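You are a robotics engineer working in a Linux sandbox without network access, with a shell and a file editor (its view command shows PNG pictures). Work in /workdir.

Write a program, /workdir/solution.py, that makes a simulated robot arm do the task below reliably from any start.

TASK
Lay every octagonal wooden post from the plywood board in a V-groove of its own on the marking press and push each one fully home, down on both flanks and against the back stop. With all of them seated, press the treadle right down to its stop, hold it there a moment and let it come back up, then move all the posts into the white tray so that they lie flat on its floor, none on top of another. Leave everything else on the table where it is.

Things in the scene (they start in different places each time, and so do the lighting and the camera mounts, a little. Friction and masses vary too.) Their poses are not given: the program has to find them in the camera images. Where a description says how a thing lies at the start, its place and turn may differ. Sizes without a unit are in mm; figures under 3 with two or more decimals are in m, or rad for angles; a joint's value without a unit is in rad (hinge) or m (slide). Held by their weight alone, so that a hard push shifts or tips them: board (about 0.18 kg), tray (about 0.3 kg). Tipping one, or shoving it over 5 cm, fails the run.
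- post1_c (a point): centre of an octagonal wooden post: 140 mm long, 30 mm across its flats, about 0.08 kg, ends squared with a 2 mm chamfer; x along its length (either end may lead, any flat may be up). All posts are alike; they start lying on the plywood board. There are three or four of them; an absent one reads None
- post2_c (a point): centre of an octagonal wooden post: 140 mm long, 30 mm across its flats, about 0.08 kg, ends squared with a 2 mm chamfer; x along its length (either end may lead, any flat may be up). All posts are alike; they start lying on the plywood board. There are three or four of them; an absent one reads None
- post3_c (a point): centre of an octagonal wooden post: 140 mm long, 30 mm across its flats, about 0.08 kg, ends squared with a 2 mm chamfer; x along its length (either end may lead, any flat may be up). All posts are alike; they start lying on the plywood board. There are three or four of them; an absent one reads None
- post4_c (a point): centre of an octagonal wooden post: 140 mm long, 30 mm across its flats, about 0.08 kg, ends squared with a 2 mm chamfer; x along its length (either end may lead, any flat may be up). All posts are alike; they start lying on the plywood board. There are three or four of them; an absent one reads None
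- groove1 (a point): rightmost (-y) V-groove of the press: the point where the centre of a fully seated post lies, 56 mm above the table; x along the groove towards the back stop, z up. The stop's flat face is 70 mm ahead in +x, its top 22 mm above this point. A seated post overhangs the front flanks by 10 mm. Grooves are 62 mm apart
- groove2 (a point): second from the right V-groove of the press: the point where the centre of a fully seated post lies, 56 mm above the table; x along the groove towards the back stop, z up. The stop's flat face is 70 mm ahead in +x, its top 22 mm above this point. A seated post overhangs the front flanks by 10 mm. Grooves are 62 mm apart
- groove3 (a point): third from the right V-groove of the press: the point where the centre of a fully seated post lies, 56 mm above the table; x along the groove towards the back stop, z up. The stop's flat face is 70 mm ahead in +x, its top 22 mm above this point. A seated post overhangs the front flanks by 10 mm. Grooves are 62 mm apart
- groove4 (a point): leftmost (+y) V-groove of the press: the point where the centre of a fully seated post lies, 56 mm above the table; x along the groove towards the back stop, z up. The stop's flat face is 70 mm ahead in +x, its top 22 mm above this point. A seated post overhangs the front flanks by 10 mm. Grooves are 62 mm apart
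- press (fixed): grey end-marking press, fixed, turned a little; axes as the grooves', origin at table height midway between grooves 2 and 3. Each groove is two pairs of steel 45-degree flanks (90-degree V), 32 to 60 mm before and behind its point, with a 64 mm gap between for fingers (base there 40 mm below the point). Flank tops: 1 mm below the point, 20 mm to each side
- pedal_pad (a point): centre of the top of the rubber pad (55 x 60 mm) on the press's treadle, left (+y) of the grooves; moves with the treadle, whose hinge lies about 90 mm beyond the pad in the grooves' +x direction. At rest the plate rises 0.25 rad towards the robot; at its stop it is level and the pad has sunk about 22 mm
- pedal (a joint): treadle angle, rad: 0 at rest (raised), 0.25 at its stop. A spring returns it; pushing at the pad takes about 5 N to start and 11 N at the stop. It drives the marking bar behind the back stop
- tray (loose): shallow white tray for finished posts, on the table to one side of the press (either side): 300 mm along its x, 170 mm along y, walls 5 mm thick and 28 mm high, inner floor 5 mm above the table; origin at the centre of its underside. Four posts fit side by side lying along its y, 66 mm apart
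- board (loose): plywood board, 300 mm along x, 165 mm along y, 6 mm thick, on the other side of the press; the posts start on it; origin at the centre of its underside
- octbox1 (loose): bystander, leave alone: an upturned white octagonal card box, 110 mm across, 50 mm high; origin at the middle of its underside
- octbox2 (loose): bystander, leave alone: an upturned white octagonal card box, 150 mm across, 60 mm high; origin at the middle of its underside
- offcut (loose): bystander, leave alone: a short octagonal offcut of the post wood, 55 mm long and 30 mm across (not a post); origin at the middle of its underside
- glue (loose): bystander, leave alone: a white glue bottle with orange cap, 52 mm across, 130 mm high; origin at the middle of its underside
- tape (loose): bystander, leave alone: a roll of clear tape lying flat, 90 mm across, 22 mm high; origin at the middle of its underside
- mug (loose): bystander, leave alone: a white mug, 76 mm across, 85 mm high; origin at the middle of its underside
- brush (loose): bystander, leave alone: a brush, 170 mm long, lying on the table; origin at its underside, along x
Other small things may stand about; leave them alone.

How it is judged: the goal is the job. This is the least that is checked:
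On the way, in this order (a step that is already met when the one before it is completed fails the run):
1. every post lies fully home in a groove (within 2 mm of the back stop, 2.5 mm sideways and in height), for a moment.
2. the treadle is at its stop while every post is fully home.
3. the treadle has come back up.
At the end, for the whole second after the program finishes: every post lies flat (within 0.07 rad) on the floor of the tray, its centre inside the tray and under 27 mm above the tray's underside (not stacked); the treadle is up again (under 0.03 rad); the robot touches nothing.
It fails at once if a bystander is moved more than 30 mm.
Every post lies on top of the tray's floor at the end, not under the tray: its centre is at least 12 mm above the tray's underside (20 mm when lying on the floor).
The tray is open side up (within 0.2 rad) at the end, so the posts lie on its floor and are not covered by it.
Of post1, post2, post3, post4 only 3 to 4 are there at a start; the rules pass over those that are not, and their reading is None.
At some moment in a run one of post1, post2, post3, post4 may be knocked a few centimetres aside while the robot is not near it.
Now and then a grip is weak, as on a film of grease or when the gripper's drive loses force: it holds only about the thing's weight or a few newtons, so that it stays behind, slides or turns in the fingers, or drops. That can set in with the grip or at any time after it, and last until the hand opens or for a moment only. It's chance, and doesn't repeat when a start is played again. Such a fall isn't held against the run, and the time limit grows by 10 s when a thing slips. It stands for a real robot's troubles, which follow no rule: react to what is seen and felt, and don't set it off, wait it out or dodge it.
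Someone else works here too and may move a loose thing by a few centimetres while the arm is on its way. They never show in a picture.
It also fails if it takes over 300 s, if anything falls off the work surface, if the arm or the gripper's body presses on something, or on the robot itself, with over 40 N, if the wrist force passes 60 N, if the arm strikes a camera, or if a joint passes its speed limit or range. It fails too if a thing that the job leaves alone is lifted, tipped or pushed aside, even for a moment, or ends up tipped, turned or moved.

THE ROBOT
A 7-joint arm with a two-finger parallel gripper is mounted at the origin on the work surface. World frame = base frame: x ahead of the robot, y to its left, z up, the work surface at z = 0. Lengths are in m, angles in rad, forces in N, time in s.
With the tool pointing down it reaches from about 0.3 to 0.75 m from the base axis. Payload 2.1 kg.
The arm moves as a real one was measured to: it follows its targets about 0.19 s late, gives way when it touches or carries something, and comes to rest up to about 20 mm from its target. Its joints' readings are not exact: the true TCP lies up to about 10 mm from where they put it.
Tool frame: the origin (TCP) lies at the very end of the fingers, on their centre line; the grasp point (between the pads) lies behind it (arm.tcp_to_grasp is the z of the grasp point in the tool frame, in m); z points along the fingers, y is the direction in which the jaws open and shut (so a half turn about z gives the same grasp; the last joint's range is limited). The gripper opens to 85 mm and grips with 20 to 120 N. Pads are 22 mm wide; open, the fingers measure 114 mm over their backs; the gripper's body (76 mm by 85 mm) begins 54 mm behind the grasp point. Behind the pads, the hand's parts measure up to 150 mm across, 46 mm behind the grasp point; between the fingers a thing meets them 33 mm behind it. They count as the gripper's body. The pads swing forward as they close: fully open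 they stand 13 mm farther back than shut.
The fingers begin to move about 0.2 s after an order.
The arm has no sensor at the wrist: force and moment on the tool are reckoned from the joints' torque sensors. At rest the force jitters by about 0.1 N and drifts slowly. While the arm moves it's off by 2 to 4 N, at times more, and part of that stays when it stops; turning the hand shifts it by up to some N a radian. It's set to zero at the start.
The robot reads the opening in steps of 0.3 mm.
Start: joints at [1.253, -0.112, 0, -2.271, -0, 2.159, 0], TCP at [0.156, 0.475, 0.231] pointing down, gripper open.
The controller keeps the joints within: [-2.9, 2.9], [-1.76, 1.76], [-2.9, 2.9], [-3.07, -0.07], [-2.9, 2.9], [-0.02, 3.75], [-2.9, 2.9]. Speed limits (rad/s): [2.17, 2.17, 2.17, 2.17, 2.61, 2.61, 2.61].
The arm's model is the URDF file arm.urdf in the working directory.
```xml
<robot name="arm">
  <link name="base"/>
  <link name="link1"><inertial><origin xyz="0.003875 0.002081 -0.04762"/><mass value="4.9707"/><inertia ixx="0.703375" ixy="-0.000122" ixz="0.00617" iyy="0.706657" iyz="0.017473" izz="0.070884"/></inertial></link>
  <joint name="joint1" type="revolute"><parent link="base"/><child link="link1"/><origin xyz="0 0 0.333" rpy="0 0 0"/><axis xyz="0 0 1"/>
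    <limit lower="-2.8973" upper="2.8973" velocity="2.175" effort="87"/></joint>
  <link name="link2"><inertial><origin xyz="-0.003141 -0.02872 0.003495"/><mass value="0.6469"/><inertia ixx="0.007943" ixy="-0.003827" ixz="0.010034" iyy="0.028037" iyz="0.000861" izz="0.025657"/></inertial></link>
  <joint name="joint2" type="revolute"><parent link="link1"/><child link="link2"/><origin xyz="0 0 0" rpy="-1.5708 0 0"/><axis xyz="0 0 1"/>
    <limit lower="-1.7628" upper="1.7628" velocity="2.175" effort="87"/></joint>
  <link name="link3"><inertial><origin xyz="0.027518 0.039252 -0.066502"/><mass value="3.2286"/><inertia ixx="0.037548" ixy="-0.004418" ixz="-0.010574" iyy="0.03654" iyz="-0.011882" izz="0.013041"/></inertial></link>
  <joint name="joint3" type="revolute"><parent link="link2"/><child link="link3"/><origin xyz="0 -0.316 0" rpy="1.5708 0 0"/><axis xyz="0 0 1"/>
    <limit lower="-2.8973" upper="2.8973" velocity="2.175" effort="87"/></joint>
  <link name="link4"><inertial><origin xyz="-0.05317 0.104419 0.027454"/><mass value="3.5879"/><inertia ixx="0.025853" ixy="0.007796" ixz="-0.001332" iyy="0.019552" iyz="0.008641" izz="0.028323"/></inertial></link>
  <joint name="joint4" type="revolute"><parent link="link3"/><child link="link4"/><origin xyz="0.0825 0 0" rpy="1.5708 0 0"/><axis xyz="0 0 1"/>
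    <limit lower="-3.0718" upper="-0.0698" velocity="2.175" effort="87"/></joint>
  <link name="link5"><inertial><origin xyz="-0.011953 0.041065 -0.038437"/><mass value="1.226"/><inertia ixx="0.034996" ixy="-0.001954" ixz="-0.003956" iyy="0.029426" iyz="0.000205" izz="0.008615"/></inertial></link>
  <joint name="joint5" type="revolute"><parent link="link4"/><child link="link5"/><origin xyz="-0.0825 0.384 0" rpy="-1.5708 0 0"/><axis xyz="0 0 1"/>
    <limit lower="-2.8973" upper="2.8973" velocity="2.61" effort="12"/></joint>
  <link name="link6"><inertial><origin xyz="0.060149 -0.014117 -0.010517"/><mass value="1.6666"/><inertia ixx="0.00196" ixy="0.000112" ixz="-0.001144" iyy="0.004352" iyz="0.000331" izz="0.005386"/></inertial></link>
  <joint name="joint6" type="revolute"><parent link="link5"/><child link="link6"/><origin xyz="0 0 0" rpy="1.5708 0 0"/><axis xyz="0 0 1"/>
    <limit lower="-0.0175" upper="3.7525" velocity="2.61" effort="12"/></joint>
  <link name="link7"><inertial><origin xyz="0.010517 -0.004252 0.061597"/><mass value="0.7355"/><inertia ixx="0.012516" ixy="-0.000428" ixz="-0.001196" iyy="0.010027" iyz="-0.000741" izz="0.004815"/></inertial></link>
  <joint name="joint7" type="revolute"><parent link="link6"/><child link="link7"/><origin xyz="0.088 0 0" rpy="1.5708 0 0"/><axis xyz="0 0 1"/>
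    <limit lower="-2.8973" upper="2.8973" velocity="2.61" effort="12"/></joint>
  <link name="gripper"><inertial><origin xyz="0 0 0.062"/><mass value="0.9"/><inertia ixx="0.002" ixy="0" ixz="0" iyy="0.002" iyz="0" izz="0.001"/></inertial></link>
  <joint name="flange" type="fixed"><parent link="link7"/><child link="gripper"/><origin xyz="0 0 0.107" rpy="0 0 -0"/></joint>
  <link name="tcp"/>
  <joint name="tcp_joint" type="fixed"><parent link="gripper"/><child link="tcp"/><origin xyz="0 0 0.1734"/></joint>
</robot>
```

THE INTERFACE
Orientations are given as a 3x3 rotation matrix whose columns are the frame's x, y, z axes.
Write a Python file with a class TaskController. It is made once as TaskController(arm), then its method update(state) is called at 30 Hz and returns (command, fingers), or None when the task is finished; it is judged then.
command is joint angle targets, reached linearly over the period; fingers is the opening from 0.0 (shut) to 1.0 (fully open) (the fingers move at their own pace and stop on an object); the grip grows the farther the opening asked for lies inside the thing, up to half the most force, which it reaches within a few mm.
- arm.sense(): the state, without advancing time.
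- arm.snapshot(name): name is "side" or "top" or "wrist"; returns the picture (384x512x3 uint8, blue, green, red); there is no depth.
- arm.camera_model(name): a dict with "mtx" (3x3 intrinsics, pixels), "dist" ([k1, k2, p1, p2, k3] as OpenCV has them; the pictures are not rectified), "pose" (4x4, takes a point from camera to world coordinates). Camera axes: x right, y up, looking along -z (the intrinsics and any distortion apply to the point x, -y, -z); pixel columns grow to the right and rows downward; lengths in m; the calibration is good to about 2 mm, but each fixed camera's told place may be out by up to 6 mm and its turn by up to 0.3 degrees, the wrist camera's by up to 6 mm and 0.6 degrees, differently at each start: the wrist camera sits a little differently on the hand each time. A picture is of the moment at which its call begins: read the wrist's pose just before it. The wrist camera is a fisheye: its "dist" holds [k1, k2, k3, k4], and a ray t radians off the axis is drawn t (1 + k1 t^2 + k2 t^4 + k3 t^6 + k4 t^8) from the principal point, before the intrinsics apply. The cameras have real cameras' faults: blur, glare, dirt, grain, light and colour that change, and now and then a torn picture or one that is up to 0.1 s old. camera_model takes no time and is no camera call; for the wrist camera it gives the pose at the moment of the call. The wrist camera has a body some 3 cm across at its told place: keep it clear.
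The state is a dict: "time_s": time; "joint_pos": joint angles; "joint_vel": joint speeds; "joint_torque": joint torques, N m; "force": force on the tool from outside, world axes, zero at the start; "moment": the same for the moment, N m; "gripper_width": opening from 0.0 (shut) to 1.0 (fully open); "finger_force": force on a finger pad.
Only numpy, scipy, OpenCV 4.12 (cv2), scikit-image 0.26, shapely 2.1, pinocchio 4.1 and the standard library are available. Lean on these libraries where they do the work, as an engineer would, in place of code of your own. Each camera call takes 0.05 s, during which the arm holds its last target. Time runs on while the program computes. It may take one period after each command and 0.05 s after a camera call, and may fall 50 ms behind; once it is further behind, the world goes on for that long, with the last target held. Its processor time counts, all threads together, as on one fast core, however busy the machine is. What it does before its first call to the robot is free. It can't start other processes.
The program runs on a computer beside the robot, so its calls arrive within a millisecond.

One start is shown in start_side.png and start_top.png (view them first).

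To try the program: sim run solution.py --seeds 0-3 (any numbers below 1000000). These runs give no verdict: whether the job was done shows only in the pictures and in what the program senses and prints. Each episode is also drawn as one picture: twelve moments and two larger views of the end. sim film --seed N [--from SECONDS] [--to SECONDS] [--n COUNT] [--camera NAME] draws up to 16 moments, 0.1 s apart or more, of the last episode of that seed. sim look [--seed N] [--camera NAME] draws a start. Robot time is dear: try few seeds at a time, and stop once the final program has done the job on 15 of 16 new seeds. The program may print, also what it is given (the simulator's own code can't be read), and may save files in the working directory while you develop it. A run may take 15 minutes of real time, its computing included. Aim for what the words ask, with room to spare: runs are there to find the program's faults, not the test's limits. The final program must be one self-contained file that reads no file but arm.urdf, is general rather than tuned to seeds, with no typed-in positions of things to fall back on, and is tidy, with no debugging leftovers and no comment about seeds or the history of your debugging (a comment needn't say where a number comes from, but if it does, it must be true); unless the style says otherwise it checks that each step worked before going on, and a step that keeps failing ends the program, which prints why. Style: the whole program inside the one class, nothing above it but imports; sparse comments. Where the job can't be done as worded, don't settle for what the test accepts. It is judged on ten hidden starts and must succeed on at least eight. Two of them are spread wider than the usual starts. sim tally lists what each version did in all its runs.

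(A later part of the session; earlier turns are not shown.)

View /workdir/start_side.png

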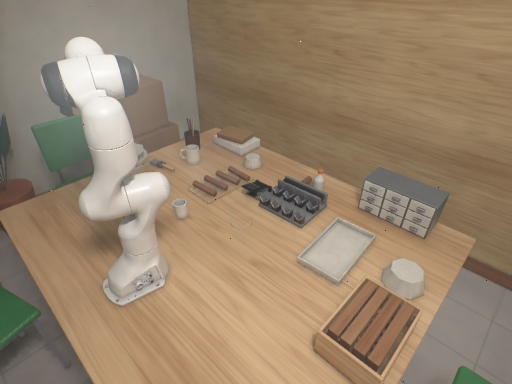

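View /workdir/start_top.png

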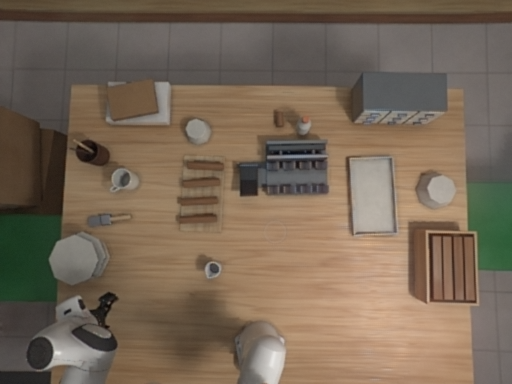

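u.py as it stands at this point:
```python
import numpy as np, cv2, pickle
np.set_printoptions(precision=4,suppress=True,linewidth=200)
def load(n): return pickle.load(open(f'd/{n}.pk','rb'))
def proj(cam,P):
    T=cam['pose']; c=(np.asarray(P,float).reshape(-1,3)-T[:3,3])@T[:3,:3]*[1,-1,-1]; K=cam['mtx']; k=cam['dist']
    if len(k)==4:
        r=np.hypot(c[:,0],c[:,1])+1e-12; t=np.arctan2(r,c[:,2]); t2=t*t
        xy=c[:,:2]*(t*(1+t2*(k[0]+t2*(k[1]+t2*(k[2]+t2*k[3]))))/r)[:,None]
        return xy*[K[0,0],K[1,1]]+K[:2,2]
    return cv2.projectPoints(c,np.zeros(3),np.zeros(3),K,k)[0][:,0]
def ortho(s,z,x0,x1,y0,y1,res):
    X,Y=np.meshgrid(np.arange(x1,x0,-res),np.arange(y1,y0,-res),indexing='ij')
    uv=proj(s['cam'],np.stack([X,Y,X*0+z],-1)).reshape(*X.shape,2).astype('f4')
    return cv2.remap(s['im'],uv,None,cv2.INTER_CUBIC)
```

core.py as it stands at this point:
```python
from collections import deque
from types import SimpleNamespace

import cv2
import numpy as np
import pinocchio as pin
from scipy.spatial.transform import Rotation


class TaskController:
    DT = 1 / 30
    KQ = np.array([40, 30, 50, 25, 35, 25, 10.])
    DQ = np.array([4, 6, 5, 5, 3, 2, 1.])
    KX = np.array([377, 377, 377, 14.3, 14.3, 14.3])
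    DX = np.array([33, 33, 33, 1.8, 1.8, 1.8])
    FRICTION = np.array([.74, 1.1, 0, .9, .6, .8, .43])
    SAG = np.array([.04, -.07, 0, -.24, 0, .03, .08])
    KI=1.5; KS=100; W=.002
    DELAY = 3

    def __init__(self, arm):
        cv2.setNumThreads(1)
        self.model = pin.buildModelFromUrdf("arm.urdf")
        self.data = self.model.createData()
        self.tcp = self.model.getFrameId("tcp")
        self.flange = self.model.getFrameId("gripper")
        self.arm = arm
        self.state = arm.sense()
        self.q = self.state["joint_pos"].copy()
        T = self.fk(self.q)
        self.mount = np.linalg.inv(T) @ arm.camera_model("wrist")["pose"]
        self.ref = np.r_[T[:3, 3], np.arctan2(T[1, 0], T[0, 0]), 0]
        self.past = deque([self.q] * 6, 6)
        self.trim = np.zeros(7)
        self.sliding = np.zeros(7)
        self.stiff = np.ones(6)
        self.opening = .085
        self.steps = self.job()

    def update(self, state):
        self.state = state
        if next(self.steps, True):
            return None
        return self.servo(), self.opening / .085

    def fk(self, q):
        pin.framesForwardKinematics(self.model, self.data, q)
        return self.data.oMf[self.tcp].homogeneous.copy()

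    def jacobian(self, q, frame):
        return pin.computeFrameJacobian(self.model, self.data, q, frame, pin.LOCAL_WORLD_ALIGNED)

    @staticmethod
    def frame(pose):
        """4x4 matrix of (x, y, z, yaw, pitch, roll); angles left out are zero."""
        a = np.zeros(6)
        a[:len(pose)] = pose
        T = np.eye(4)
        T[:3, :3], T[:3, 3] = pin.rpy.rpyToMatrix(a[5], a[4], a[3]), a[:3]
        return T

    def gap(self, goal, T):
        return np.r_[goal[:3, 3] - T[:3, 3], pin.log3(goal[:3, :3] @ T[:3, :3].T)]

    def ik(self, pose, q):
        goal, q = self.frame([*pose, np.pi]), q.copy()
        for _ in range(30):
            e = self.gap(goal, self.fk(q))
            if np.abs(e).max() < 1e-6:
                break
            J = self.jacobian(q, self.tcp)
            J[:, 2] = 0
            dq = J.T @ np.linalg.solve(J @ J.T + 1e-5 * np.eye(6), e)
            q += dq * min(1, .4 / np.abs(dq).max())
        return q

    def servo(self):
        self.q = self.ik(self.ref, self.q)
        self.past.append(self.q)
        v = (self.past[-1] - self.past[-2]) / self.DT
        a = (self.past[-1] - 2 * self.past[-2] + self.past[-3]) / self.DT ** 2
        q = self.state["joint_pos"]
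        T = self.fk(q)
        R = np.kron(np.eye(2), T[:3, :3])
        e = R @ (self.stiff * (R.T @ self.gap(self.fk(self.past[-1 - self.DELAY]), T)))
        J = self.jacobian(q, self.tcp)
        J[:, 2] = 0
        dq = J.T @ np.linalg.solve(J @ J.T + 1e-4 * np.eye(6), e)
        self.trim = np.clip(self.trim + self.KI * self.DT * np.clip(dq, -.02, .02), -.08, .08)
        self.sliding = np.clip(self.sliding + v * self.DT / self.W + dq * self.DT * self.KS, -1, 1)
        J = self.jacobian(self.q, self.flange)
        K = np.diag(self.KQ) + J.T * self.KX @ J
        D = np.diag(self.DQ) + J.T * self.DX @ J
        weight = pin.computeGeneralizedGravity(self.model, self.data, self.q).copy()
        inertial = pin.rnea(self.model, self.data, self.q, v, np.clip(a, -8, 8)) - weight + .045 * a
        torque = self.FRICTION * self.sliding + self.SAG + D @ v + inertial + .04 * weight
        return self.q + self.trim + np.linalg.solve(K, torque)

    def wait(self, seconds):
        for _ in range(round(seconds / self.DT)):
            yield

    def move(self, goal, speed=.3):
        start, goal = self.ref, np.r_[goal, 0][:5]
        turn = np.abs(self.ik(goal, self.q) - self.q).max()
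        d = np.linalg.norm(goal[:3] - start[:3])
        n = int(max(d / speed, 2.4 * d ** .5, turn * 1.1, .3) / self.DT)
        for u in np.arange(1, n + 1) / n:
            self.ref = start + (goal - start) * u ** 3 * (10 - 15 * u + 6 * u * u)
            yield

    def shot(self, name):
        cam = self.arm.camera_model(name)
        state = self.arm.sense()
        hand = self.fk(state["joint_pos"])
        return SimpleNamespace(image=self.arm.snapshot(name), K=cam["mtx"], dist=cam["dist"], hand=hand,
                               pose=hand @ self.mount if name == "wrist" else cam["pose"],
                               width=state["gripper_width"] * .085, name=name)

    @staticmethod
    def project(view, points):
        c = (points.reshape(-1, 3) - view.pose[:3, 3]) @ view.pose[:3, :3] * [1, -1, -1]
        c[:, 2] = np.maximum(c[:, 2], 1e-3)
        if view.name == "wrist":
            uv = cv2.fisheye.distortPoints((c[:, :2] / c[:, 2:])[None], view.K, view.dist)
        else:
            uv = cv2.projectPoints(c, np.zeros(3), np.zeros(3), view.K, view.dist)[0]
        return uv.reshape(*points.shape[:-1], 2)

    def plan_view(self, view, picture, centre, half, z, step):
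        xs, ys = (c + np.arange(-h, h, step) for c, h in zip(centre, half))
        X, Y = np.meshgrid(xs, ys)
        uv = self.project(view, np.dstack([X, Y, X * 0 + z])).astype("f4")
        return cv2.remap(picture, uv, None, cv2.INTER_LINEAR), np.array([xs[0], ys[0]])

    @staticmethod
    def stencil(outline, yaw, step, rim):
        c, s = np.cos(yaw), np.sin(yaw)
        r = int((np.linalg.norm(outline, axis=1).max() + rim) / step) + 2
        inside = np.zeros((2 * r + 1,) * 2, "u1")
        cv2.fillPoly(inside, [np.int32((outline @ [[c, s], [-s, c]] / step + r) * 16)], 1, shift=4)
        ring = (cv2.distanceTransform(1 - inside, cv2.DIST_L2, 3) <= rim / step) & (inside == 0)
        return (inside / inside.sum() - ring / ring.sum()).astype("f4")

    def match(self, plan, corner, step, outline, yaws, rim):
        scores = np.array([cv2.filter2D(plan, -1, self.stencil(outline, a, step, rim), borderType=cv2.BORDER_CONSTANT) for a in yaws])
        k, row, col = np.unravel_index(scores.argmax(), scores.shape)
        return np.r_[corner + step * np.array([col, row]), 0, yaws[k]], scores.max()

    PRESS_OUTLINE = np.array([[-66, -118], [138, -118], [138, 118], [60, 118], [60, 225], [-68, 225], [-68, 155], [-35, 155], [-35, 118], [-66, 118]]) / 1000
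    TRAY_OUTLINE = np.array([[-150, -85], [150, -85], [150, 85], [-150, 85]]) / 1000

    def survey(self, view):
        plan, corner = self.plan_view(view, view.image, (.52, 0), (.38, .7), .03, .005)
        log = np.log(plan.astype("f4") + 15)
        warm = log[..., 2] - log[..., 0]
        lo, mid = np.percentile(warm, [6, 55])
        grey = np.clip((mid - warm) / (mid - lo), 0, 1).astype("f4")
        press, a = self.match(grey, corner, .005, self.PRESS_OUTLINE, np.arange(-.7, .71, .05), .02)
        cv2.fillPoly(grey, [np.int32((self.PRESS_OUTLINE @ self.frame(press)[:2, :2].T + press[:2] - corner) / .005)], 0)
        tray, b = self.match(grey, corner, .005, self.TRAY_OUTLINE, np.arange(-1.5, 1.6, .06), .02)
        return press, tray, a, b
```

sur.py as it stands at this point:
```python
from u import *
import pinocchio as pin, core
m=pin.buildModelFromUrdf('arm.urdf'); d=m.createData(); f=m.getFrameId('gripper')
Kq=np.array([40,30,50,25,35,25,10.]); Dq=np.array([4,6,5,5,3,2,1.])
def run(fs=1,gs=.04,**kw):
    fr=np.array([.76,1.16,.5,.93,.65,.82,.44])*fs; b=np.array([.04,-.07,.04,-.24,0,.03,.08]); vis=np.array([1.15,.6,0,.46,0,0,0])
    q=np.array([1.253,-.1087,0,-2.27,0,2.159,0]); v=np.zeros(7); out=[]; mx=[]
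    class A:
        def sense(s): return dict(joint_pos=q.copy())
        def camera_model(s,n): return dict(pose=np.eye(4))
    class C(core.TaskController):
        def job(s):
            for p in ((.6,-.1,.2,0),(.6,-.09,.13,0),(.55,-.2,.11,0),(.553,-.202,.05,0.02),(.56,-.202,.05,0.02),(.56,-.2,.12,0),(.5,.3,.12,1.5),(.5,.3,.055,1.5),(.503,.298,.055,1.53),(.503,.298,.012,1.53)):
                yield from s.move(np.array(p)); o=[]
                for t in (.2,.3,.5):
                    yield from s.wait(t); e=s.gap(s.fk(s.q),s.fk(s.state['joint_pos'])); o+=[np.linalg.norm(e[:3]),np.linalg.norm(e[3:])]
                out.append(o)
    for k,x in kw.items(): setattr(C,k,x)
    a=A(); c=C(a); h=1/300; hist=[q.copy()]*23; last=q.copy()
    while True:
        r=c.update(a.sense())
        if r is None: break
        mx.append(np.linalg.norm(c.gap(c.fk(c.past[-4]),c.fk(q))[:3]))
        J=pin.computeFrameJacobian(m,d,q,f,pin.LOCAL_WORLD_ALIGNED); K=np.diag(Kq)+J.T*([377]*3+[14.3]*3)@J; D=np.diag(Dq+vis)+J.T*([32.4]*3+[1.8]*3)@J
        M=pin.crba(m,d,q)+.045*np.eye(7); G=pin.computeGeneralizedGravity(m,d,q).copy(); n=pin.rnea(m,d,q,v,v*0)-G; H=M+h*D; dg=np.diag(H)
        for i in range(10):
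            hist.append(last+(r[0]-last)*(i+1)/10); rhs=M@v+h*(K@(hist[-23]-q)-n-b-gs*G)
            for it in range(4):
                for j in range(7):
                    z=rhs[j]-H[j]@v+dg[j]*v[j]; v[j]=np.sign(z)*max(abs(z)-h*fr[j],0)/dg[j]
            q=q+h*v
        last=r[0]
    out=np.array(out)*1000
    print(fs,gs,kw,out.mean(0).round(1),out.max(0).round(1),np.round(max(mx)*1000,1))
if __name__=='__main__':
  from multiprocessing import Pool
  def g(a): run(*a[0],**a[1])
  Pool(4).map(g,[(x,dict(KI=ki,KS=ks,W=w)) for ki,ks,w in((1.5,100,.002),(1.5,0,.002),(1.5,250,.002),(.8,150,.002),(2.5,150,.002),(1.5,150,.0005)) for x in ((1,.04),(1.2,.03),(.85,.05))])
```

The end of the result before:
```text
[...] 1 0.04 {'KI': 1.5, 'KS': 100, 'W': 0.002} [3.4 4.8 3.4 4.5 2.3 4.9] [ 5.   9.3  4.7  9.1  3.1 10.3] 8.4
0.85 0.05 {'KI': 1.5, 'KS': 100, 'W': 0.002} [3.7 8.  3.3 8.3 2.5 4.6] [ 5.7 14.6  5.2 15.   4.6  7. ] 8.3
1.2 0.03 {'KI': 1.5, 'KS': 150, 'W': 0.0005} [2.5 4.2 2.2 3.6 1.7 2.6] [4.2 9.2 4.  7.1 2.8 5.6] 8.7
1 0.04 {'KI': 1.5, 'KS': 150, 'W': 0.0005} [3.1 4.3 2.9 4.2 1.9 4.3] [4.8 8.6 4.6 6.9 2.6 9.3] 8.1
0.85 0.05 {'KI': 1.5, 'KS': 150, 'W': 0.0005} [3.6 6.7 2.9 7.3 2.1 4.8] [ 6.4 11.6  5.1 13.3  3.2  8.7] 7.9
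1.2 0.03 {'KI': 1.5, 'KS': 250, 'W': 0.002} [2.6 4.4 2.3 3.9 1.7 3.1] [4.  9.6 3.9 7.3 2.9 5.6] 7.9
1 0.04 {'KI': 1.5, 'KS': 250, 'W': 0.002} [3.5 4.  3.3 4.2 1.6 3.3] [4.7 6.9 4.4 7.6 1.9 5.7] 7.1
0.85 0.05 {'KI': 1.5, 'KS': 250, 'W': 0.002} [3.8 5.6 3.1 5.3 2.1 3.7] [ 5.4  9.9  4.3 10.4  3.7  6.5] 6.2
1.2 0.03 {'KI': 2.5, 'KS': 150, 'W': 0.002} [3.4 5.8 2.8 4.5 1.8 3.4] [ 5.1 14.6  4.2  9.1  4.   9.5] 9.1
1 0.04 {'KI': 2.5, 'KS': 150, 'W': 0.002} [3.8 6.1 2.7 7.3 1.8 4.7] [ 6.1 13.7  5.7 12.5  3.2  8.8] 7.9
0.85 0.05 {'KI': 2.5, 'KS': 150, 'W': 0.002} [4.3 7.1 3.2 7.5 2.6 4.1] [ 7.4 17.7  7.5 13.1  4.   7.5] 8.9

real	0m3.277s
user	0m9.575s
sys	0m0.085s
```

```bash
cd /workdir; python3 - <<'E'
s=open('core.py').read()
s=s.replace("v = (self.past[-1] - self.past[-2]) / self.DT","v = (self.past[-1] - self.past[-3]) / (2 * self.DT)")
s=s.replace("self.fk(self.past[-1 - self.DELAY])","self.fk(.75 * self.past[1] + .25 * self.past[0])")
s=s.replace("return self.q + self.trim","return self.past[-2] + self.trim").replace("    DELAY = 3\n","")
open('core.py','w').write(s)
E
sed -i 's/c.fk(c.past\[-4\])/c.fk(.75*c.past[1]+.25*c.past[0])/; s/for t in (.2,.3,.5)/for t in (.25,.25,.5)/' sur.py; python3 sur.py | sort -t{ -k2
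```

```text
1 0.04 {'KI': 0.8, 'KS': 150, 'W': 0.002} [0.9 1.7 0.8 1.4 0.7 1.1] [1.7 4.4 1.5 2.5 1.4 2.4] 2.2
0.85 0.05 {'KI': 0.8, 'KS': 150, 'W': 0.002} [1.4 3.4 1.5 3.3 1.4 3.2] [1.9 6.5 2.3 6.7 2.3 6.7] 2.8
1.2 0.03 {'KI': 0.8, 'KS': 150, 'W': 0.002} [1.6 4.  1.3 3.3 0.9 2.2] [2.5 6.5 2.1 5.8 1.5 3.8] 4.4
1 0.04 {'KI': 1.5, 'KS': 0, 'W': 0.002} [1.4 2.4 1.2 2.1 1.  1.8] [1.9 4.5 2.1 4.1 2.1 4. ] 2.8
1 0.04 {'KI': 1.5, 'KS': 100, 'W': 0.002} [1.3 2.1 1.2 1.7 1.1 1.4] [2.  4.4 2.1 3.4 2.1 3.4] 2.7
1.2 0.03 {'KI': 1.5, 'KS': 100, 'W': 0.002} [1.6 2.7 1.2 2.1 0.8 1.4] [2.6 5.6 2.1 4.7 1.7 3.5] 4.5
0.85 0.05 {'KI': 1.5, 'KS': 100, 'W': 0.002} [1.6 4.2 1.7 3.7 1.4 4.1] [2.6 7.4 2.7 7.3 2.5 8. ] 3.7
0.85 0.05 {'KI': 1.5, 'KS': 150, 'W': 0.0005} [1.4 3.3 1.4 2.8 1.  2.6] [2.2 6.  2.4 6.  2.1 4.9] 2.9
1.2 0.03 {'KI': 1.5, 'KS': 150, 'W': 0.0005} [1.6 2.5 1.2 1.7 0.8 1.4] [3.7 5.  2.3 4.1 1.7 3.4] 5.7
1 0.04 {'KI': 1.5, 'KS': 250, 'W': 0.002} [1.1 1.6 1.1 1.6 0.9 1.2] [2.  3.7 2.1 3.4 1.7 2.5] 2.6
1.2 0.03 {'KI': 1.5, 'KS': 250, 'W': 0.002} [1.4 2.3 1.  1.7 0.8 1.3] [2.5 5.1 2.1 4.5 1.8 3.5] 4.5
0.85 0.05 {'KI': 1.5, 'KS': 250, 'W': 0.002} [1.7 3.6 1.7 3.4 1.7 3. ] [2.8 8.5 3.  8.5 2.6 5.4] 3.1
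1.2 0.03 {'KI': 2.5, 'KS': 150, 'W': 0.002} [1.7 2.3 1.6 2.2 1.3 2. ] [3.3 6.7 4.  4.6 2.2 6.8] 6.5
1 0.04 {'KI': 2.5, 'KS': 150, 'W': 0.002} [1.8 1.6 1.8 1.5 1.4 2.5] [3.5 2.8 3.8 2.9 3.2 6.8] 5.2
```

```bash
cd /workdir; sed -i 's/KI=1.5; KS=100; W=.002/KI=1.0; KS=200; W=.001/' core.py; cat >> core.py <<'E'

    @staticmethod
    def along(segments, spacing):
        """Points spread along 3D segments, each paired with one a little farther on."""
        out = []
        for a, b in np.asarray(segments, float):
            length = np.linalg.norm(b - a)
            n = max(1, round(length / spacing))
            p = a + np.outer((np.arange(n) + .5) / n, b - a)
            out.append(np.stack([p, p + (b - a) * 1e-4 / length], 1))
        return np.concatenate(out)

    def place(self, pose, points):
        T = self.frame(pose)
        return points @ T[:3, :3].T + T[:3, 3]

    def profiles(self, view, picture, pairs, reach):
        """Picture values across each edge point, at half-pixel steps."""
        uv = self.project(view, pairs)
        t = uv[:, 1] - uv[:, 0]
        normal = np.c_[t[:, 1], -t[:, 0]] / (np.linalg.norm(t, axis=1, keepdims=True) + 1e-12)
        offsets = np.arange(-reach - .5, reach + .6, .5)
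        grid = uv[:, :1] + offsets[:, None] * normal[:, None]
        t = np.c_[-normal[:, 1], normal[:, 0]][:, None]
        values = sum(cv2.remap(picture, (grid + k * t).astype("f4"), None, cv2.INTER_LINEAR, borderMode=cv2.BORDER_REPLICATE) for k in (-1.2, 0, 1.2)) / 3
        return uv[:, 0], normal, offsets[1:-1], values[:, 2:] - values[:, :-2]
E
cat > v.py <<'E'
from u import *
from types import SimpleNamespace as NS
import importlib,sys
def mk(mod='core'):
    C=importlib.import_module(mod).TaskController
    class A:
        def sense(s): return dict(joint_pos=np.array([1.253,-.1087,0,-2.27,0,2.159,0]),force=np.zeros(3),time_s=0)
        def camera_model(s,n): return dict(pose=np.eye(4))
    class D(C):
        def job(s): yield
    return D(A())
def views(n,name='wrist'): return [NS(**x) for x in load(n)[1] if x['name']==name]
def draw(c,v,P,box,z,col=(0,255,0),im=None,r=1):
    x0,x1,y0,y1=box
    if im is None: im=cv2.resize((255*(v.image[y0:y1,x0:x1]/255.)**.8).astype('u1'),None,fx=z,fy=z,interpolation=cv2.INTER_CUBIC)
    for p in c.project(v,P.reshape(-1,3)): cv2.circle(im,tuple(np.int32(((p-[x0,y0]+.5)*z-.5)*8)),r*8,col,-1,cv2.LINE_AA,3)
    return im
def sheet(ims,n,f='m.png'):
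    ims=list(ims)
    while len(ims)%n: ims.append(ims[0]*0)
    cv2.imwrite(f,np.vstack([np.hstack(ims[i:i+n]) for i in range(0,len(ims),n)]))
E
python3 -c "
from v import *
c=mk(); ims=[]
for n in ('b0','b1'):
  V=views(n)
  for v in (V[0],V[3],V[5]):
    w=v.width/2; tip={85:-.013,50:-.0035,0:0}[round(v.width*1000)]; S=[]
    for s in (-1,1):
        a,b=s*w,s*(w+.0075); t2=tip-.0375
        S+=[[(-.011,a,tip),(.011,a,tip)],[(-.011,a,tip),(-.011,a,t2)],[(-.011,b,tip),(-.011,b,t2)],[(-.011,a,tip),(-.011,b,tip)],[(.011,a,tip),(.011,a,t2)],[(-.011,a,t2),(-.011,b,t2)]]
    P=c.along(S,.002)[:,0]@v.hand[:3,:3].T+v.hand[:3,3]
    ims.append(draw(c,v,P,(135,315,205,290),5))
sheet(ims,2)
"
```

View /workdir/m.png

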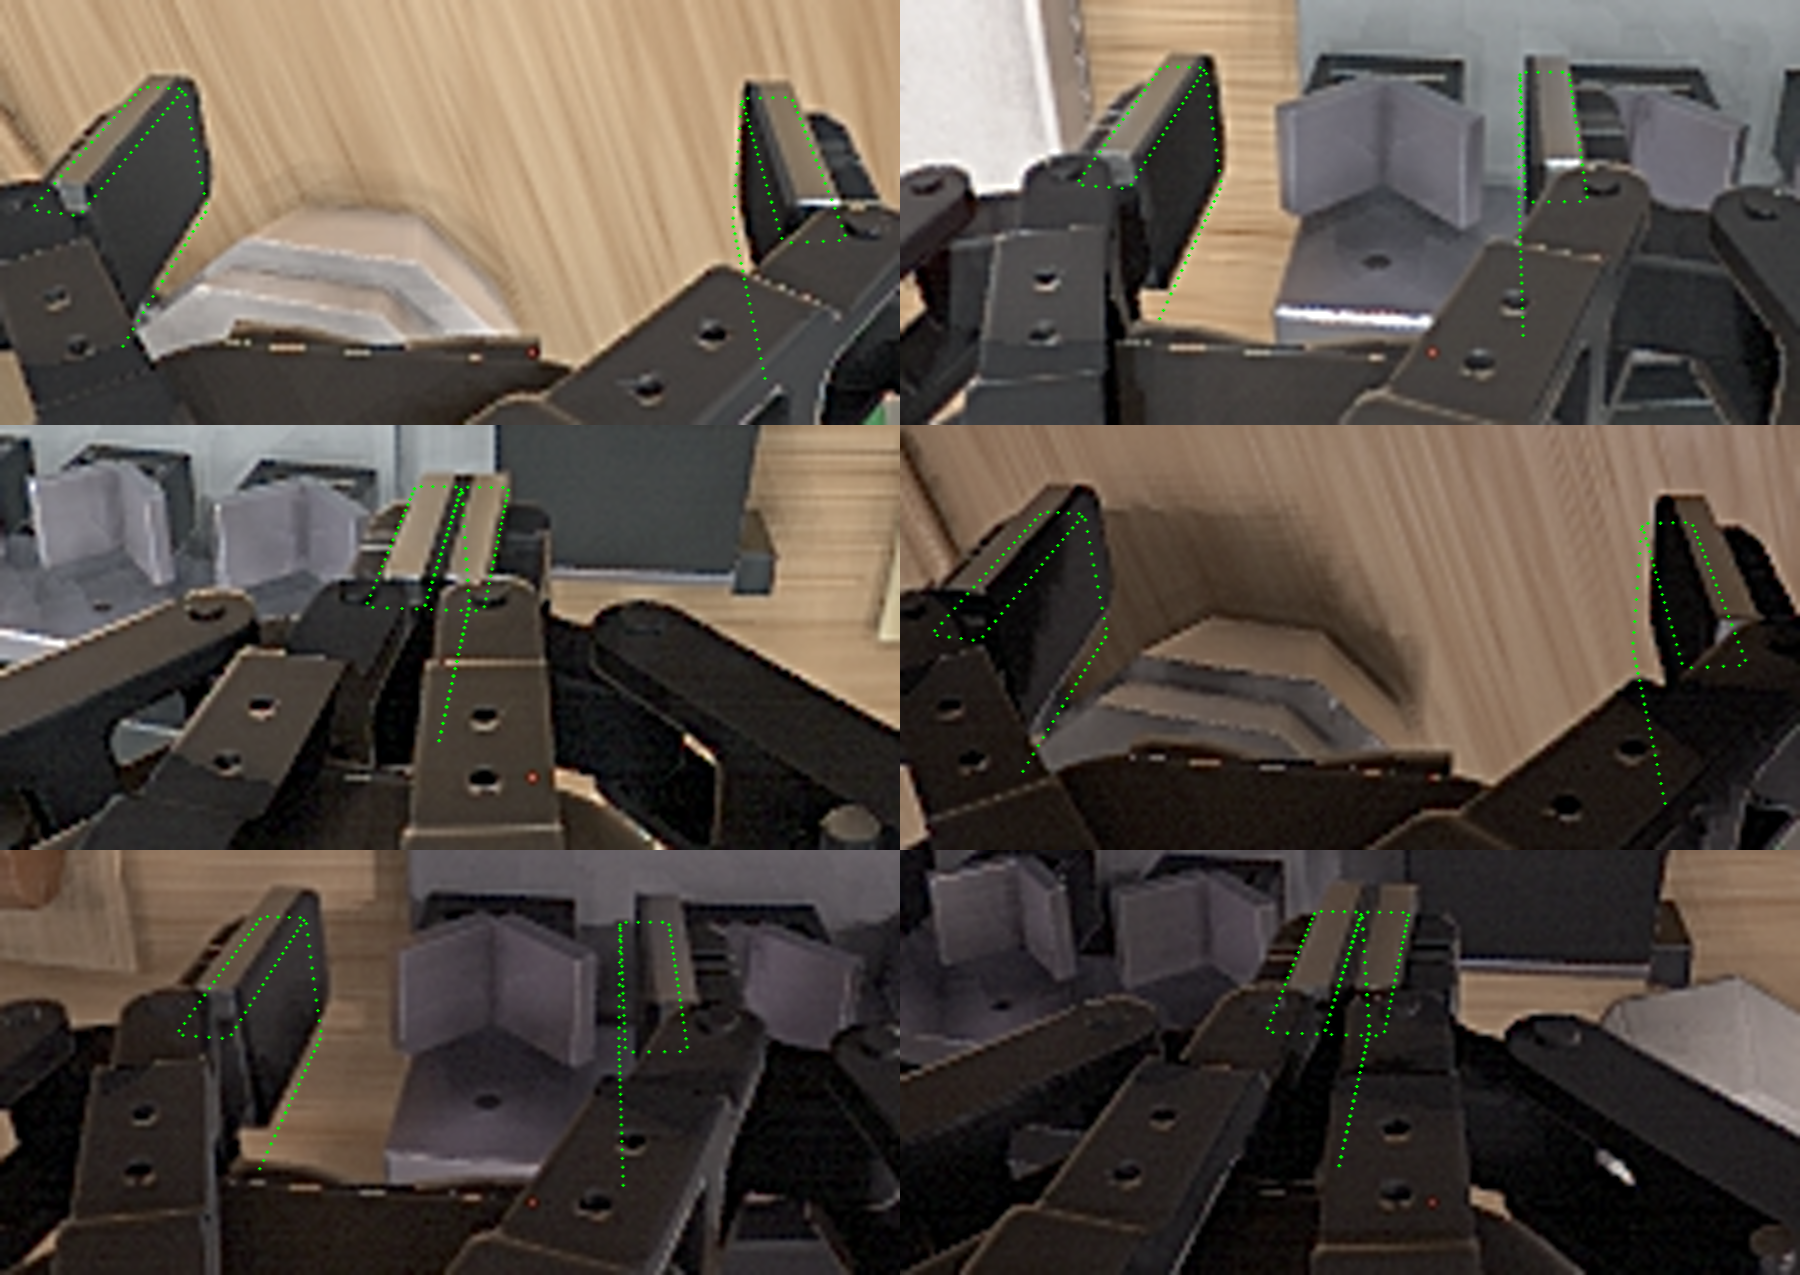

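```bash
cd /workdir; python3 - <<'E'
s=open('core.py').read()
s=s[:s.index("    def profiles(")]
s+='''    def hand_mask(self, view):
        """Nonzero where the gripper hides the scene."""
        mask = np.zeros(view.image.shape[:2], "u1")
        w, tip = view.width / 2, self.tip(view.width)
        parts = [[(-.039, y, -.072) for y in np.linspace(-.045, .045, 7)] + [(.1, y, -.12) for y in (-.15, 0, .15)]]
        for s in (-1, 1):
            parts.append([(x, s * y, z) for x in (-.0125, .0125) for y, z in
                          ((w - .0015, tip + .001), (w + .009, tip + .001), (w - .0015, tip - .04), (w + .022, tip - .034))])
            parts.append([(x, s * y, z) for x in (-.022, .022) for y, z in
                          ((w + .002, tip - .039), (w + .034, tip - .037), (.075, -.1), (.003, -.1))])
        for part in parts:
            uv = self.project(view, np.array(part) @ view.hand[:3, :3].T + view.hand[:3, 3])
            cv2.fillConvexPoly(mask, cv2.convexHull(np.int32(uv.round())), 1)
        return mask

    @staticmethod
    def tip(width):
        """Tool z of the fingertips, which swing back as they open."""
        return -.013 * (width / .085) ** 2.4

    def edge_profiles(self, view, picture, pairs, reach):
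        """Picture steps across each edge point, every half pixel."""
        uv = self.project(view, pairs)
        t = uv[:, 1] - uv[:, 0]
        t /= np.linalg.norm(t, axis=1, keepdims=True) + 1e-12
        normal = np.c_[t[:, 1], -t[:, 0]]
        offsets = np.arange(-reach - .5, reach + .6, .5)
        grid = uv[:, :1] + offsets[:, None] * normal[:, None]
        values = sum(cv2.remap(picture, (grid + k * t[:, None]).astype("f4"), None, cv2.INTER_LINEAR,
                               borderMode=cv2.BORDER_REPLICATE) for k in (-1.2, 0, 1.2)) / 3
        return uv[:, 0], normal, offsets[1:-1], values[:, :-2] - values[:, 2:]

    def fit(self, view, picture, strength, edges, pose, spread, search=(), hidden=None, rounds=(2.5, 1.5, 1, 1)):
        """Pull a rigid edge model onto the picture. Returns its pose and each edge point's support."""
        x = np.r_[pose, 0, 0, 0][:6]
        x0, spread = x.copy(), np.array(spread, float)
        for sigma in [None] * (2 * bool(search)) + list(rounds):
            local = edges(x)
            uv = self.project(view, self.place(x, local[:, 0]))
            seen = ((uv > 8) & (uv < (504, 376))).all(1)
            if hidden is not None:
                seen[seen] = hidden[np.int32(uv[seen, 1] + .5), np.int32(uv[seen, 0] + .5)] == 0
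            if seen.sum() < 8:
                return x, np.zeros(len(seen)), seen
            local = local[seen]
            uv, normal, offsets, steps = self.edge_profiles(view, picture, self.place(x, local), 6 if sigma else 24)
            s = strength(steps)
            moved = np.array([self.place(x + d, local[:, 0]) for d in np.eye(6) * 1e-5])
            J = ((self.project(view, moved) - uv) * normal).sum(2).T / 1e-5
            rows = np.arange(len(s))
            if sigma is None:
                counts = [int(np.ceil(r * np.sqrt((j ** 2).mean()) / 1.1)) for r, j in zip(search, J.T)]
                axes = [np.linspace(-r, r, 2 * n + 1) for r, n in zip(search, counts)]
                trials = np.stack(np.meshgrid(*axes), -1).reshape(-1, len(search))
                index = np.clip(np.int32(trials @ J[:, :len(search)].T * 2 + len(offsets) / 2), 0, len(offsets) - 1)
                x[:len(search)] += trials[cv2.GaussianBlur(s, (9, 1), 1.6)[rows, index].sum(1).argmax()]
                search = [r / 3 for r in search]
                continue
            k = np.clip((s * np.exp(-.5 * (offsets / (1.5 * sigma)) ** 2)).argmax(1), 2, len(offsets) - 3)
            near = k[:, None] + np.arange(-2, 3)
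            peak = s[rows[:, None], near] ** 2 + 1e-9
            r = (peak * offsets[near]).sum(1) / peak.sum(1)
            dx = np.zeros(6)
            for _ in range(4):
                w = s[rows, k] / (1 + ((r - J @ dx) / (.6 * sigma)) ** 2)
                dx = np.linalg.solve(J.T * w @ J + np.diag(spread ** -2), J.T @ (w * r) + (x0 - x) / spread ** 2)
            x += dx
        support = np.zeros(len(seen))
        support[seen] = s[rows, k] * (np.abs(r - J @ dx) < 1.2)
        self.dbg = (local, r - J @ dx, s[rows, k], normal, uv + normal * r[:, None])
        return x, support, seen

    @staticmethod
    def tones(view):
        """Log brightness and colour, in which any edge shows."""
        log = np.log(cv2.GaussianBlur(view.image.astype("f4"), (0, 0), .6) + 25)
        return np.dstack([log.mean(2), 2 * (log[..., 2] - log[..., 0])])

    @staticmethod
    def any_edge(steps):
        g = np.linalg.norm(steps, axis=2)
        return g / (g + .12)

    def calibrate(self, view):
        """Shift the camera on the hand until the finger pads are where the picture shows them."""
        w, tip = view.width / 2, self.tip(view.width)
        segments = []
        for s in (-1, 1):
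            a, b = s * w, s * (w + .0072)
            lines = [[(-.011, b, tip - .016), (-.011, b, tip)], [(-.011, b, tip), (-.011, a, tip)],
                     [(-.009, a, tip), (.009, a, tip)], [(.011, a, tip - .002), (.011, a, tip - (.028 if s > 0 else .012))]]
            segments += [line[::s] for line in lines]
        pairs = self.along(segments, .0015)
        eye = SimpleNamespace(**{**vars(view), "pose": self.mount})
        darker_inside = lambda steps: np.tanh(np.maximum(-steps[..., 0], 0) / .25)
        x, support, _ = self.fit(eye, self.tones(view), darker_inside, lambda x: pairs, np.zeros(3),
                                 (.01, .01, .01, .004, .001, .001), (.01, .01, .009))
        return np.linalg.inv(self.frame(x)) @ self.mount, support.mean(), x, pairs
'''
open('core.py','w').write(s)
E
python3 -c "
from v import *
c=mk(); ims=[]
L=[views(n)[k] for n in ('b0','b1') for k in (0,1)]
for n,k in (('a0',2),('a0',0),('a1',4),('a1',5),('a2',0),('a2',4),('a3',0),('a3',4)):
    x=[x for x in load(n)[1] if x['name']=='wrist'][k]
    L.append(NS(image=x['im'],K=x['cam']['mtx'],dist=x['cam']['dist'],pose=x['cam']['pose'],hand=x['T'],width=.085,name='wrist'))
for v in L:
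    c.mount=np.linalg.inv(v.hand)@v.pose
    M,s,x,pairs=c.calibrate(v); print(x*1000,s)
    v.pose=v.hand@M
    im=draw(c,v,pairs[:,0]@v.hand[:3,:3].T+v.hand[:3,3],(135,315,205,290),5); ims.append(im)
sheet(ims[:10],2)
ims=[]
for v in views('b0')[3:7]:
    c.mount=np.linalg.inv(v.hand)@v.pose;v.pose=v.hand@c.calibrate(views('b0')[0])[0]
    im=v.image.copy(); cv2.drawContours(im,cv2.findContours(c.hand_mask(v),0,1)[0],-1,(0,255,0)); ims.append(im)
sheet(ims,2,'m2.png')
"
```

View /workdir/m.png

View /workdir/m2.png

```text
[-1.8812 -0.7836  2.395   1.9098  0.0433  0.1106] 0.8170367814600468
[-2.1622 -0.7731  2.7415  0.8489  0.0286  0.0473] 0.6889803607016802
[-1.5701 -3.3189  5.8736 -0.5307 -0.0096 -0.0367] 0.5725459554931149
[-6.2205 -1.9685 -0.4738  0.9599  0.0073  0.0289] 0.488724435120821
[ 1.2324  3.2683 -3.2103  2.3942  0.0328  0.1201] 0.7575534535571933
[ 1.6079  3.3091 -3.3041  2.1236  0.0404  0.121 ] 0.7942500520497561
[ 2.4364 -2.4465 -4.327   2.3434  0.0359  0.1316] 0.7981544494628906
[ 2.2178 -2.426  -4.4536  2.1941  0.0276  0.1189] 0.7309106402099133
[ 2.6819 -1.5011 -0.9689  1.5216  0.0319  0.093 ] 0.7069394152611495
[ 2.4961 -1.4984 -0.6297  1.3345  0.0244  0.0856] 0.6299242615699768
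[-1.3115 -0.6204 -5.5913  2.6036  0.044   0.1402] 0.7566726617515087
[-1.7288 -0.9552 -5.3181  2.0292  0.043   0.1123] 0.8045879770070314
```

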